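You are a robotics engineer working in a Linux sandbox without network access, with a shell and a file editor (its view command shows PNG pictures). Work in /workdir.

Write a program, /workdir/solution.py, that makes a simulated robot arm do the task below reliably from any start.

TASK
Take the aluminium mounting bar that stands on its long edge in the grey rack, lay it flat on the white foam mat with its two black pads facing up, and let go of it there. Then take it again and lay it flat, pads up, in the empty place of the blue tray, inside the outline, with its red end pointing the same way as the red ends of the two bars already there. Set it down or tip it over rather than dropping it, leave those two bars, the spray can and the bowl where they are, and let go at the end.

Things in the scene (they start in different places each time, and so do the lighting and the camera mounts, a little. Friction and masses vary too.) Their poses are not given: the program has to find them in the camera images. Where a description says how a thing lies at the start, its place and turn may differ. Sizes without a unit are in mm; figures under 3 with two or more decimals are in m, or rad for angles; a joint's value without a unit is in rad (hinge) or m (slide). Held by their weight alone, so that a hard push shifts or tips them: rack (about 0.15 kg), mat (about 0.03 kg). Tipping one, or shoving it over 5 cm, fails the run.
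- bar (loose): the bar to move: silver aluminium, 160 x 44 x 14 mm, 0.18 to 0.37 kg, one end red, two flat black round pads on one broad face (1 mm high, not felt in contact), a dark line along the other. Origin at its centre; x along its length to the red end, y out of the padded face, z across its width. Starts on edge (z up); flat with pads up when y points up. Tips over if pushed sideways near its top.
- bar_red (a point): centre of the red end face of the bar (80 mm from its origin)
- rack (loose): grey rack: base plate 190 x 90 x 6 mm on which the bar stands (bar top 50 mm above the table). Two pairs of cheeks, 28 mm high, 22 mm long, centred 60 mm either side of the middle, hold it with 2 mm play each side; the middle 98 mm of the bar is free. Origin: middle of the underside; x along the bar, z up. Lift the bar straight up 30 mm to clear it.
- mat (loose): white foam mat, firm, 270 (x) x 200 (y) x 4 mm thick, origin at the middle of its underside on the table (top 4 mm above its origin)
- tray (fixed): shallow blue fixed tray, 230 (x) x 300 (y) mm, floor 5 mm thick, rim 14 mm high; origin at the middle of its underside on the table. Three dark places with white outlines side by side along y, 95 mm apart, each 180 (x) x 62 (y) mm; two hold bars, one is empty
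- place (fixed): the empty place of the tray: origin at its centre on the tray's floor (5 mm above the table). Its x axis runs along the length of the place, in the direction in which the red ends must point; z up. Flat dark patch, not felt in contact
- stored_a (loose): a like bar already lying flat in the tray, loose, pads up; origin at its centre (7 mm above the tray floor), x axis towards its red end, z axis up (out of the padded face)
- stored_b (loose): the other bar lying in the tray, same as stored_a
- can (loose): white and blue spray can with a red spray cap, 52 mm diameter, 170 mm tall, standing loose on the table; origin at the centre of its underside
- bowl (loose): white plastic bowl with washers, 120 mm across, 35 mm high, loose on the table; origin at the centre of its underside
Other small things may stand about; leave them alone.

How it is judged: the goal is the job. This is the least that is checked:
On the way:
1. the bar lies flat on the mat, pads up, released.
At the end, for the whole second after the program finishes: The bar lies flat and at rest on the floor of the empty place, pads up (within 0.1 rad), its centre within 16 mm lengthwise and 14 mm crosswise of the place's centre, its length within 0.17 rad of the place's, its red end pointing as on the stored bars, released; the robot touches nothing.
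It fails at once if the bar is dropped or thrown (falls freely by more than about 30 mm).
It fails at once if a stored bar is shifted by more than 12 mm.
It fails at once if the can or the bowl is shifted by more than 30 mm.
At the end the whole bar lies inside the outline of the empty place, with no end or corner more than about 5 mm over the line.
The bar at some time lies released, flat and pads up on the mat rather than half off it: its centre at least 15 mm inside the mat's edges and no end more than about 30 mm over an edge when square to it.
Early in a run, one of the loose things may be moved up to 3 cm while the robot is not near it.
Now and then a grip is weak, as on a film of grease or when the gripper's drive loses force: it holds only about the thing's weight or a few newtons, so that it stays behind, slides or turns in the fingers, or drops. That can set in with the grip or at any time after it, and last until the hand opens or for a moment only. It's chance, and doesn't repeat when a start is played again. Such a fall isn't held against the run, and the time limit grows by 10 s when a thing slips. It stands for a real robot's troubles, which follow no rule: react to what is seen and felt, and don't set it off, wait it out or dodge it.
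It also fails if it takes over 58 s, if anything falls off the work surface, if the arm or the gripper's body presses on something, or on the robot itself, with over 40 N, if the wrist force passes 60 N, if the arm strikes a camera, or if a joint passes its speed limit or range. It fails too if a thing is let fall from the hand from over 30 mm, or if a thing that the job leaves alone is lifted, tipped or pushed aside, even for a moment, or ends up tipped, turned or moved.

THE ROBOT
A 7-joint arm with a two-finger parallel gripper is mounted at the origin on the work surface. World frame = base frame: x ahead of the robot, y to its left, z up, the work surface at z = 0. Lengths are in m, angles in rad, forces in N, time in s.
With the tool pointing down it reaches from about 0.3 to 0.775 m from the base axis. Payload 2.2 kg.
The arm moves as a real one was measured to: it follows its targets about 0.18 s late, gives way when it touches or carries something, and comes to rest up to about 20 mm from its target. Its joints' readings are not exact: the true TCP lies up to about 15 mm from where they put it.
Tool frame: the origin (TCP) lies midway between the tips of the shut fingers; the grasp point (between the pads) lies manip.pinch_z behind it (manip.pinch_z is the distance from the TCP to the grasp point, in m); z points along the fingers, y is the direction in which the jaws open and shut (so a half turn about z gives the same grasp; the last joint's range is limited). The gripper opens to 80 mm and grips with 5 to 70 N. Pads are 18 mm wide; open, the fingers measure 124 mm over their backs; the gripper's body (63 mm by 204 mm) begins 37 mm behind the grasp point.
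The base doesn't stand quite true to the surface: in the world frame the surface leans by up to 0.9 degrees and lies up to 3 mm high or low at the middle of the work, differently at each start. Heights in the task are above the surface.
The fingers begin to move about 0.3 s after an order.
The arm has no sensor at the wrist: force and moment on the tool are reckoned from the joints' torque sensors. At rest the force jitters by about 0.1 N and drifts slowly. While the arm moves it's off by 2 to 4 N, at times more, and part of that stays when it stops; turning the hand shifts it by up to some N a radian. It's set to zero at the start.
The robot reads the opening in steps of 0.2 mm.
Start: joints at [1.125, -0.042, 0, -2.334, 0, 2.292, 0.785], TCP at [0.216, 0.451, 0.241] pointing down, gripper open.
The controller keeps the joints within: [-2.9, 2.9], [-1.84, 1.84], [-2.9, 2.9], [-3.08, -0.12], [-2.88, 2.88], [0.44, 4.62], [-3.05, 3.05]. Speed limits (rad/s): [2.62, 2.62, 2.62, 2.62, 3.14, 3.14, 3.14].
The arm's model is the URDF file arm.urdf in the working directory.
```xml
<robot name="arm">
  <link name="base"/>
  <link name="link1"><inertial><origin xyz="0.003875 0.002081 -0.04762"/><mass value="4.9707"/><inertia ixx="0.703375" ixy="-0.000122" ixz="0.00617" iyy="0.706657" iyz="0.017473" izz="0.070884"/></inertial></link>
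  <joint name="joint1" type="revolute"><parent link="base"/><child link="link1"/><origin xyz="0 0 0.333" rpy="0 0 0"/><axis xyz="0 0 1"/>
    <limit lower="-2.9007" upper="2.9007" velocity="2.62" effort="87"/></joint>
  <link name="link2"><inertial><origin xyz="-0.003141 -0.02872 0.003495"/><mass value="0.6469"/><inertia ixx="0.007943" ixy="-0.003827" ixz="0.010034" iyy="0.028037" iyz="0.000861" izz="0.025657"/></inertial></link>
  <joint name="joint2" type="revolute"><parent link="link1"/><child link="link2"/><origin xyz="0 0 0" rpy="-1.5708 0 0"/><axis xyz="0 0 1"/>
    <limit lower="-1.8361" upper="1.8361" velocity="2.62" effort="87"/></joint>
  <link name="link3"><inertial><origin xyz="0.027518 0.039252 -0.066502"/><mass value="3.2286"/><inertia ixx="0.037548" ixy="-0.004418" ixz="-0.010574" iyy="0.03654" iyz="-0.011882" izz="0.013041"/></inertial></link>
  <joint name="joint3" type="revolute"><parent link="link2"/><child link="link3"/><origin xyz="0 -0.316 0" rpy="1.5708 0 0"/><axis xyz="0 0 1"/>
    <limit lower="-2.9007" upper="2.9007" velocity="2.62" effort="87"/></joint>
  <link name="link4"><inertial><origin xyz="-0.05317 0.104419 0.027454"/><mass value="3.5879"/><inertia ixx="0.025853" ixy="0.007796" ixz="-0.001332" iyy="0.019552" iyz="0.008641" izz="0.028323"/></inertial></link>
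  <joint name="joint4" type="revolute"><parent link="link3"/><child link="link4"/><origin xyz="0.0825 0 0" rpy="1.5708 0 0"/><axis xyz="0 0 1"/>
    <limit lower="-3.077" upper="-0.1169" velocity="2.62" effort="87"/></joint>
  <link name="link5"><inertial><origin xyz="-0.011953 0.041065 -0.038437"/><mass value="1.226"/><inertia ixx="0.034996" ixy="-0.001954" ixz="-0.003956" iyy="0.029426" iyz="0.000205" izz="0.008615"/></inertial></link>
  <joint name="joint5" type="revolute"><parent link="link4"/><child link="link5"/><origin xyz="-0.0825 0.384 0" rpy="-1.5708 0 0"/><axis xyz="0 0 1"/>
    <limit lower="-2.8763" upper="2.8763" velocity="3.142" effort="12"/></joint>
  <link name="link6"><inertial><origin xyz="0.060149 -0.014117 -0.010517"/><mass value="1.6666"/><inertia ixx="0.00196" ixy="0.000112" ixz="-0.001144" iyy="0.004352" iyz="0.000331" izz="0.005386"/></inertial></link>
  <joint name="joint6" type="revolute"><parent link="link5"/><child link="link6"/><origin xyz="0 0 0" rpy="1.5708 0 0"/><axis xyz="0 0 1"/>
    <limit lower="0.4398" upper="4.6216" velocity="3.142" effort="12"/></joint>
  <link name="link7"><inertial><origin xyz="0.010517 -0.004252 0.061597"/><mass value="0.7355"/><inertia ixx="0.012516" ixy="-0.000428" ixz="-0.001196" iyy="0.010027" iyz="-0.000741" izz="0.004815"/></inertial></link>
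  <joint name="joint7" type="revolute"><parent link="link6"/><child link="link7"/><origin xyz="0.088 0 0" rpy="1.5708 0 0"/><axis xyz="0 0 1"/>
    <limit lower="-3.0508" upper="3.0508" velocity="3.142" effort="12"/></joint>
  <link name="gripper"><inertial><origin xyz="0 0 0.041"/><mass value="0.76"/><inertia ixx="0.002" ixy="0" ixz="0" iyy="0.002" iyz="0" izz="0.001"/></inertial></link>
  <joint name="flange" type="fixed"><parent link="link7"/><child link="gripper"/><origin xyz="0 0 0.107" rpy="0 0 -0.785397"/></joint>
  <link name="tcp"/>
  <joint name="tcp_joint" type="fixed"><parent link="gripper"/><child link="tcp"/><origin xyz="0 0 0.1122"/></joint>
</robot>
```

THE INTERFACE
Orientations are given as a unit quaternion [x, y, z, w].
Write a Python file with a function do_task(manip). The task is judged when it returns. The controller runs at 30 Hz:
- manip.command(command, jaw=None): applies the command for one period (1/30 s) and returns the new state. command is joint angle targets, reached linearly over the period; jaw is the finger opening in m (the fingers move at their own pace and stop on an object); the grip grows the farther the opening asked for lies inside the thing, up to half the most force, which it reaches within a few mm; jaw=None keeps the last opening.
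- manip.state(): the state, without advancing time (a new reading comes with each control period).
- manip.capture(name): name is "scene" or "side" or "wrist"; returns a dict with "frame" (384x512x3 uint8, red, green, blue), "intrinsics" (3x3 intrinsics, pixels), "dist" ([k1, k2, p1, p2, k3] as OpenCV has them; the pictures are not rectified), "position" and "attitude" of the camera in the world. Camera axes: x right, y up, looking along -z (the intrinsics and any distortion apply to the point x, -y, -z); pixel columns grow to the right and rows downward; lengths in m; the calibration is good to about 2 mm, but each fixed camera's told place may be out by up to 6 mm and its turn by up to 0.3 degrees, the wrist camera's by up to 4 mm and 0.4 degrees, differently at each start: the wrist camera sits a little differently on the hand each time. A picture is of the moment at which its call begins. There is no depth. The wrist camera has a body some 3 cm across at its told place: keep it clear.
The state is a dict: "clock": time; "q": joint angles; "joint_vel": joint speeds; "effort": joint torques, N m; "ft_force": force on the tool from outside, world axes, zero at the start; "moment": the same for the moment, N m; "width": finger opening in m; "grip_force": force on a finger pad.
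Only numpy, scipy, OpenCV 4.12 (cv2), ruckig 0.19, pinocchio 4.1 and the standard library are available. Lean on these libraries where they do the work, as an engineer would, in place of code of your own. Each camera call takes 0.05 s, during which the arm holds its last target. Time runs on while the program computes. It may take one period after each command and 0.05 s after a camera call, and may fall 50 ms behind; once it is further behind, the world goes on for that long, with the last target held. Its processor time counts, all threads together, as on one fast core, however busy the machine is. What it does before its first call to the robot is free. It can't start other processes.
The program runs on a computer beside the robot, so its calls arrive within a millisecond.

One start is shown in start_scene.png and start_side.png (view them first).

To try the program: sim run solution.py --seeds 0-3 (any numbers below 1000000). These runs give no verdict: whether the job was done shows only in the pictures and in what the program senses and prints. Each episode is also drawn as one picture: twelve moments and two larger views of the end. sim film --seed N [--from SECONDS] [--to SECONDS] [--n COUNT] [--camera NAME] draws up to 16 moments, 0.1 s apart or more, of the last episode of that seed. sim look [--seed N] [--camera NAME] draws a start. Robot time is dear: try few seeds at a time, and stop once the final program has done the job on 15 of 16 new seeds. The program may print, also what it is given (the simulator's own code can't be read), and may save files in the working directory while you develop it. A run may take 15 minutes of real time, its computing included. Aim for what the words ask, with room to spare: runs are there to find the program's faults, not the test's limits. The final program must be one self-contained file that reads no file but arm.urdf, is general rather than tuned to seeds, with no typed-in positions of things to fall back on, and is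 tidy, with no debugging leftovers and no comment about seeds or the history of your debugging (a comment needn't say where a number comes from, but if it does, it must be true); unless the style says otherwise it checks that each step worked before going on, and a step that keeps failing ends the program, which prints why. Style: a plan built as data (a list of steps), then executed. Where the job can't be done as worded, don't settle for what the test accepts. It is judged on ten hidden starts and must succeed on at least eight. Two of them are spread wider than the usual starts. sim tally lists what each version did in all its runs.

View /workdir/start_scene.png

View /workdir/start_side.png

```bash
cd /workdir; ls -la; sim --help; sim run --help; sim look --help; sim film --help; nproc; python3 -V
```

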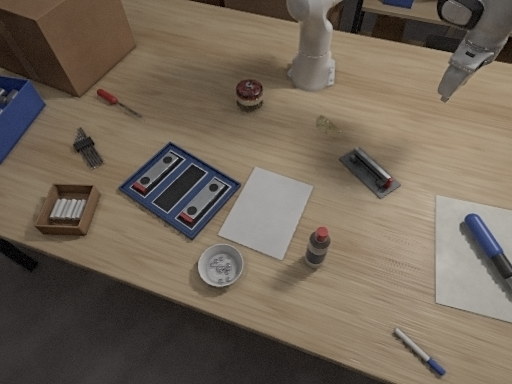

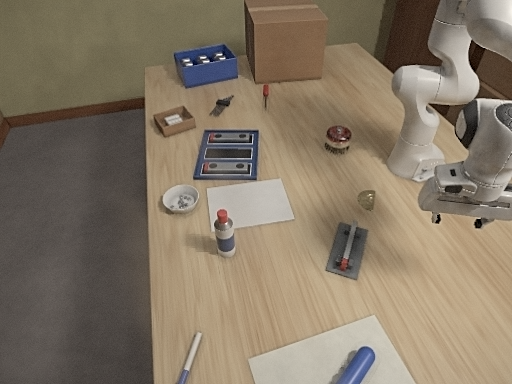

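```text
total 548
drwxr-xr-x  3 agent agent   4096 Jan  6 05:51 .
drwxr-xr-x 23 root  root    4096 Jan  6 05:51 ..
-rw-r--r--  1 agent agent   3568 Jan  1  1970 arm.urdf
drwxr-xr-x  2 agent agent   4096 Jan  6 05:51 pics
-rw-r--r--  1 agent agent 268336 Jan  1  1970 start_scene.png
-rw-r--r--  1 agent agent 271368 Jan  1  1970 start_side.png
usage: sim [-h] {run,look,film,tally} ...

positional arguments:
  {run,look,film,tally}

options:
  -h, --help            show this help message and exit
usage: sim run [-h] [--seeds SEEDS] [--film] program

positional arguments:
  program

options:
  -h, --help     show this help message and exit
  --seeds SEEDS
  --film
usage: sim look [-h] [--seed SEED] [--camera CAMERA]

options:
  -h, --help       show this help message and exit
  --seed SEED
  --camera CAMERA
usage: sim film [-h] [--seed SEED] [--from START] [--to STOP] [--n N]
                [--camera CAMERA]

options:
  -h, --help       show this help message and exit
  --seed SEED
  --from START
  --to STOP
  --n N
  --camera CAMERA
4
Python 3.13.15
```

```bash
cd /workdir; for s in 0 1 2 3 4 5; do sim look --seed $s; done; sim look --seed 0 --camera wrist; ls pics; sim tally; python3 -c "import cv2,pinocchio,ruckig,scipy;print(scipy.__version__)"; python3 -c "import matplotlib"
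```

```text
picture: /workdir/pics/look_1.png
picture: /workdir/pics/look_2.png
picture: /workdir/pics/look_3.png
picture: /workdir/pics/look_4.png
picture: /workdir/pics/look_5.png
picture: /workdir/pics/look_6.png
picture: /workdir/pics/look_7.png
look_1.png
look_2.png
look_3.png
look_4.png
look_5.png
look_6.png
look_7.png
no runs yet
1.16.1
Traceback (most recent call last):
  File "<string>", line 1, in <module>
    import matplotlib
ModuleNotFoundError: No module named 'matplotlib'
```

```bash
cd /workdir; python3 -c "
import cv2,numpy as np
im=[cv2.imread(f'pics/look_{i}.png') for i in range(1,8)]
print([i.shape for i in im])
cv2.imwrite('m.png',np.vstack([np.hstack(im[0:3]),np.hstack(im[3:6])]))
"
```

View /workdir/m.png

View /workdir/pics/look_7.png

```text
[(384, 512, 3), (384, 512, 3), (384, 512, 3), (384, 512, 3), (384, 512, 3), (384, 512, 3), (384, 512, 3)]
```

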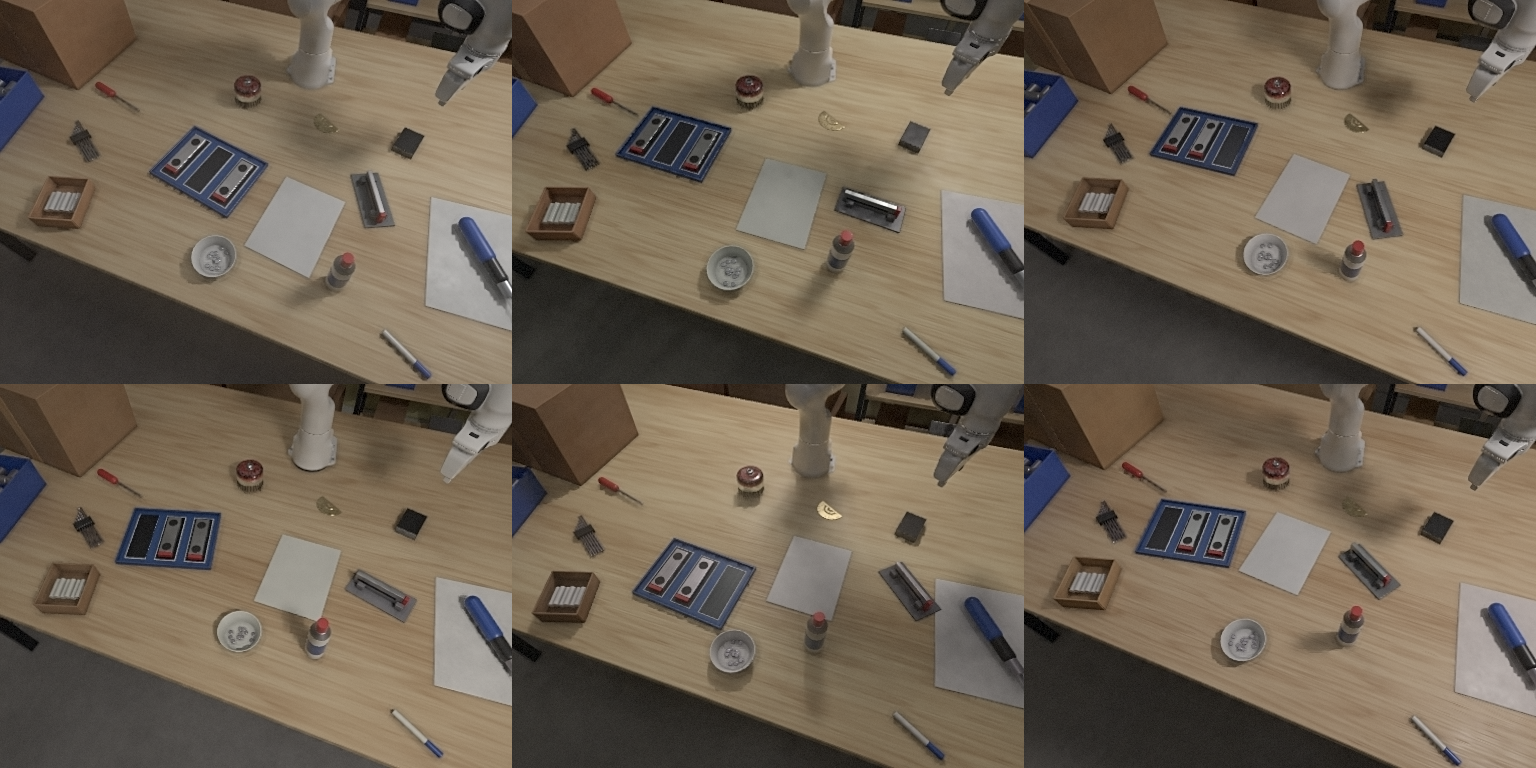

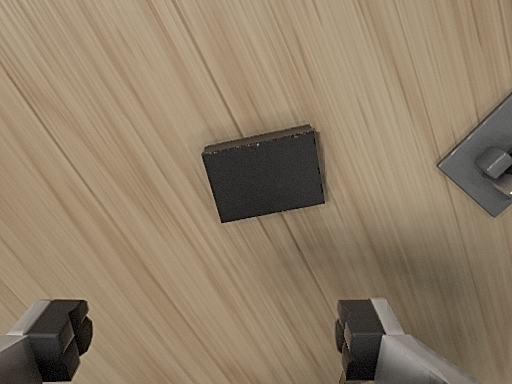

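```bash
mkdir -p /workdir/dev && cd /workdir; cat > dev/probe.py <<'E'
import numpy as np, pinocchio as pin, pickle, time
from scipy.spatial.transform import Rotation as Rot
M=pin.buildModelFromUrdf('arm.urdf'); D=M.createData(); F=M.getFrameId('tcp')
def fk(q):
    pin.framesForwardKinematics(M,D,np.array(q,float)); return D.oMf[F].homogeneous.copy()
def ik(T,q):
    q=np.array(q,float)
    for i in range(50):
        C=fk(q); e=np.r_[T[:3,3]-C[:3,3],pin.log3(T[:3,:3]@C[:3,:3].T)]
        J=pin.computeFrameJacobian(M,D,q,F,pin.LOCAL_WORLD_ALIGNED)
        q+=J.T@np.linalg.solve(J@J.T+1e-4*np.eye(6),e)*0.7
    return q
def pose(x,y,z,yaw):
    T=np.eye(4);T[:3,:3]=Rot.from_euler('z',yaw).as_matrix()@np.diag([1,-1,-1]);T[:3,3]=x,y,z;return T
def do_task(m):
    log=[];caps=[]
    s=m.state();print(s,m.pinch_z,[a for a in dir(m) if a[0]!='_'])
    def cap(n):
        s=m.state();c=m.capture(n);c['q']=s['q'];c['name']=n;c['t']=s['clock'];c['width']=s['width'];caps.append(c)
        if n=='wrist':
            T=np.eye(4);T[:3,:3]=Rot.from_quat(c['attitude']).as_matrix();T[:3,3]=c['position']
            X=np.linalg.inv(fk(s['q']))@T;print(X[:3,3].round(4),Rot.from_matrix(X[:3,:3]).as_euler('xyz',degrees=True).round(2))
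    for n in('scene','side','wrist'):
        cap(n);print({k:v for k,v in caps[-1].items() if k!='frame'})
    qc=np.array(s['q'])
    def go(T,dur,hold=24,jaw=None):
        nonlocal qc
        q1=ik(T,qc);n=int(dur*30)
        for i in range(1,n+hold+1):
            u=min(1,i/n);u=u**3*(10-15*u+6*u*u);q=qc+(q1-qc)*u
            s=m.command(q,jaw);log.append((q,s))
        qc=q1
        print('err mm',((fk(s['q'])-T)[:3,3]*1e3).round(1),(np.array(s['q'])-q1).round(4),np.round(s['ft_force'],1))
    for p in[(.42,.25,.24,.6),(.45,0,.24,0),(.42,-.28,.24,0)]:
        go(pose(*p),1.5);cap('wrist')
    cap('scene');cap('side')
    go(pose(.42,-.28,.12,0),1,jaw=.044);cap('wrist')
    for d in(.002,.004,.006,.010,.006,.002):
        go(pose(.42+d,-.28+d,.12-d,0),.3,15)
    go(pose(.45,0,.12,0),1.5,jaw=.014);cap('wrist')
    go(pose(.42,.22,.14,.6),1.5,jaw=.08);cap('wrist')
    pickle.dump((log,caps),open(f'dev/probe_{int(time.time())}.pkl','wb'))
E
sim run dev/probe.py --seeds 0-0; ls dev
```

```text
seed 0: ran (19.95 s)
  peaks (forces smoothed over 0.04 s; joint_speed as a share of its limit): {'wrist_N': 1.46, 'joint_speed': 0.3}
  printed:
    {'clock': 0.0, 'q': array([ 1.12489652e+00, -3.85626938e-02,  1.06601671e-04, -2.33560401e+00,
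           -9.68908371e-08,  2.29248212e+00,  7.85406723e-01]), 'joint_vel': array([-0.00320301, -0.00142604, -0.00264757,  0.0002793 ,  0.00157059,
            0.00516622,  0.00050243]), 'effort': array([ -0.10507965, -27.4849399 ,  -0.14292069,  21.04890401,
             0.46226808,   2.38673683,  -0.04320719]), 'ft_force': array([0., 0., 0.]), 'moment': array([-0.00252094, -0.00163064, -0.00379189]), 'grip_force': 0.0, 'width': 0.0804} 0.0088 ['Unreachable', 'capture', 'command', 'pinch_z', 'state']
    {'intrinsics': array([[353.46197998,   0.        , 261.80896901],
           [  0.        , 353.46197998, 193.37472312],
           [  0.        ,   0.        ,   1.        ]]), 'dist': array([0.02682974, 0.        , 0.        , 0.        , 0.        ]), 'position': array([1.1075529 , 0.22254797, 0.9289902 ]), 'attitude': array([0.16239353, 0.22460645, 0.79395885, 0.54111887]), 'q': array([ 1.12489652e+00, -3.85626938e-02,  1.06601671e-04, -2.33560401e+00,
           -9.68908371e-08,  2.29248212e+00,  7.85406723e-01]), 'name': 'scene', 't': 0.0, 'width': 0.0804}
    {'intrinsics': array([[349.52039099,   0.        , 256.49487145],
           [  0.        , 349.52039099, 189.78670888],
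           [  0.        ,   0.        ,   1.        ]]), 'dist': array([-0.04102995,  0.        ,  0.        ,  0.        ,  0.        ]), 'position': array([0.7559922 , 0.84427486, 0.82368987]), 'attitude': array([0.04227318, 0.39944618, 0.91279779, 0.07386421]), 'q': array([ 1.12490114e+00, -3.85596974e-02,  1.01622035e-04, -2.33560227e+00,
           -1.62185977e-06,  2.29248988e+00,  7.85396612e-01]), 'name': 'side', 't': 0.05, 'width': 0.0804}
    [ 0.0797  0.0141 -0.0914] [1.5859e+02 3.0000e-02 8.9950e+01]
    {'intrinsics': array([[352.70918162,   0.        , 252.58507905],
           [  0.        , 352.70918162, 182.75867489],
           [  0.        ,   0.        ,   1.        ]]), 'dist': array([-0.02948206,  0.        ,  0.        ,  0.        ,  0.        ]), 'position': array([0.26247795, 0.51652521, 0.33007435]), 'attitude': array([-0.18339941,  0.04123226, -0.21674652,  0.95795903]), 'q': array([ 1.12490545e+00, -3.85652538e-02,  1.04679997e-04, -2.33560379e+00,
            4.98249087e-06,  2.29249153e+00,  7.85399197e-01]), 'name': 'wrist', 't': 0.1, 'width': 0.0804}
    err mm [ 2.1  2.8 -7.2] [ 0.0024  0.0315 -0.0008  0.0195  0.0153 -0.0088  0.0038] [ 3.6 -0.7 -1.7]
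    [ 0.0797  0.0141 -0.0914] [1.5859e+02 3.0000e-02 8.9950e+01]
    err mm [ 1.7  0.  -6.2] [ 0.0014  0.0317 -0.0015  0.0166  0.0246 -0.011  -0.0334] [ 6.1 -5.4 -1.1]
    [ 0.0797  0.0141 -0.0914] [1.5859e+02 3.0000e-02 8.9950e+01]
    err mm [-6.3  4.7 -4.6] [ 0.001  -0.0243  0.0004 -0.0289 -0.0279  0.0122  0.0316] [ 5.  -4.6 -0.6]
    [ 0.0797  0.0141 -0.0914] [1.5859e+02 3.0000e-02 8.9950e+01]
    err mm [-4.9  3.2 -4.1] [ 0.0181  0.0079 -0.012  -0.0079 -0.0213 -0.0056  0.0316] [ 6.  -5.6 -0.6]
    [ 0.0797  0.0141 -0.0914] [1.5859e+02 3.0000e-02 8.9950e+01]
    err mm [-5.2  3.6 -2.7] [ 0.0192  0.0014 -0.0142 -0.0104 -0.0227 -0.0067  0.0306] [ 5.6 -7.1 -0. ]
    err mm [-5.3  4.3 -1.4] [ 0.0194 -0.0052 -0.0147 -0.0129 -0.0237 -0.0071  0.0303] [ 5.8 -5.3 -0.1]
    err mm [-5.4  5.  -0.2] [ 0.0188 -0.0117 -0.0145 -0.0156 -0.0247 -0.0073  0.0299] [ 5.1 -5.8 -1.2]
    err mm [-6.7  6.  -0.4] [ 0.0185 -0.0158 -0.0134 -0.0211 -0.0249 -0.0042  0.0289] [ 5.6 -5.2 -0.3]
    err mm [-4.7  6.6 -4.4] [ 0.0092 -0.0028  0.0008 -0.0156 -0.0104  0.0005  0.0269] [ 6.7 -6.1 -0.1]
    err mm [-3.6  4.7 -6.7] [ 0.007   0.0102  0.003  -0.0104  0.0045  0.0052  0.0201] [ 6.  -6.  -0.8]
    err mm [ 1.5 -2.2 -6.3] [-0.0072  0.0383  0.011   0.0181  0.0294 -0.0123 -0.0313] [ 5.7 -4.8 -0.9]
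    [ 0.0797  0.0141 -0.0914] [1.5859e+02 3.0000e-02 8.9950e+01]
    err mm [ -1.1  -1.1 -10. ] [ 0.008   0.0271  0.0001 -0.0102  0.0175  0.0344  0.0137] [ 4.2 -2.3 -0.2]
    [ 0.0797  0.0141 -0.0914] [1.5859e+02 3.0000e-02 8.9950e+01]
seed 0 drawn, picture: /workdir/pics/film_1_0.png
1 run
probe.py
probe_1799214824.pkl
```

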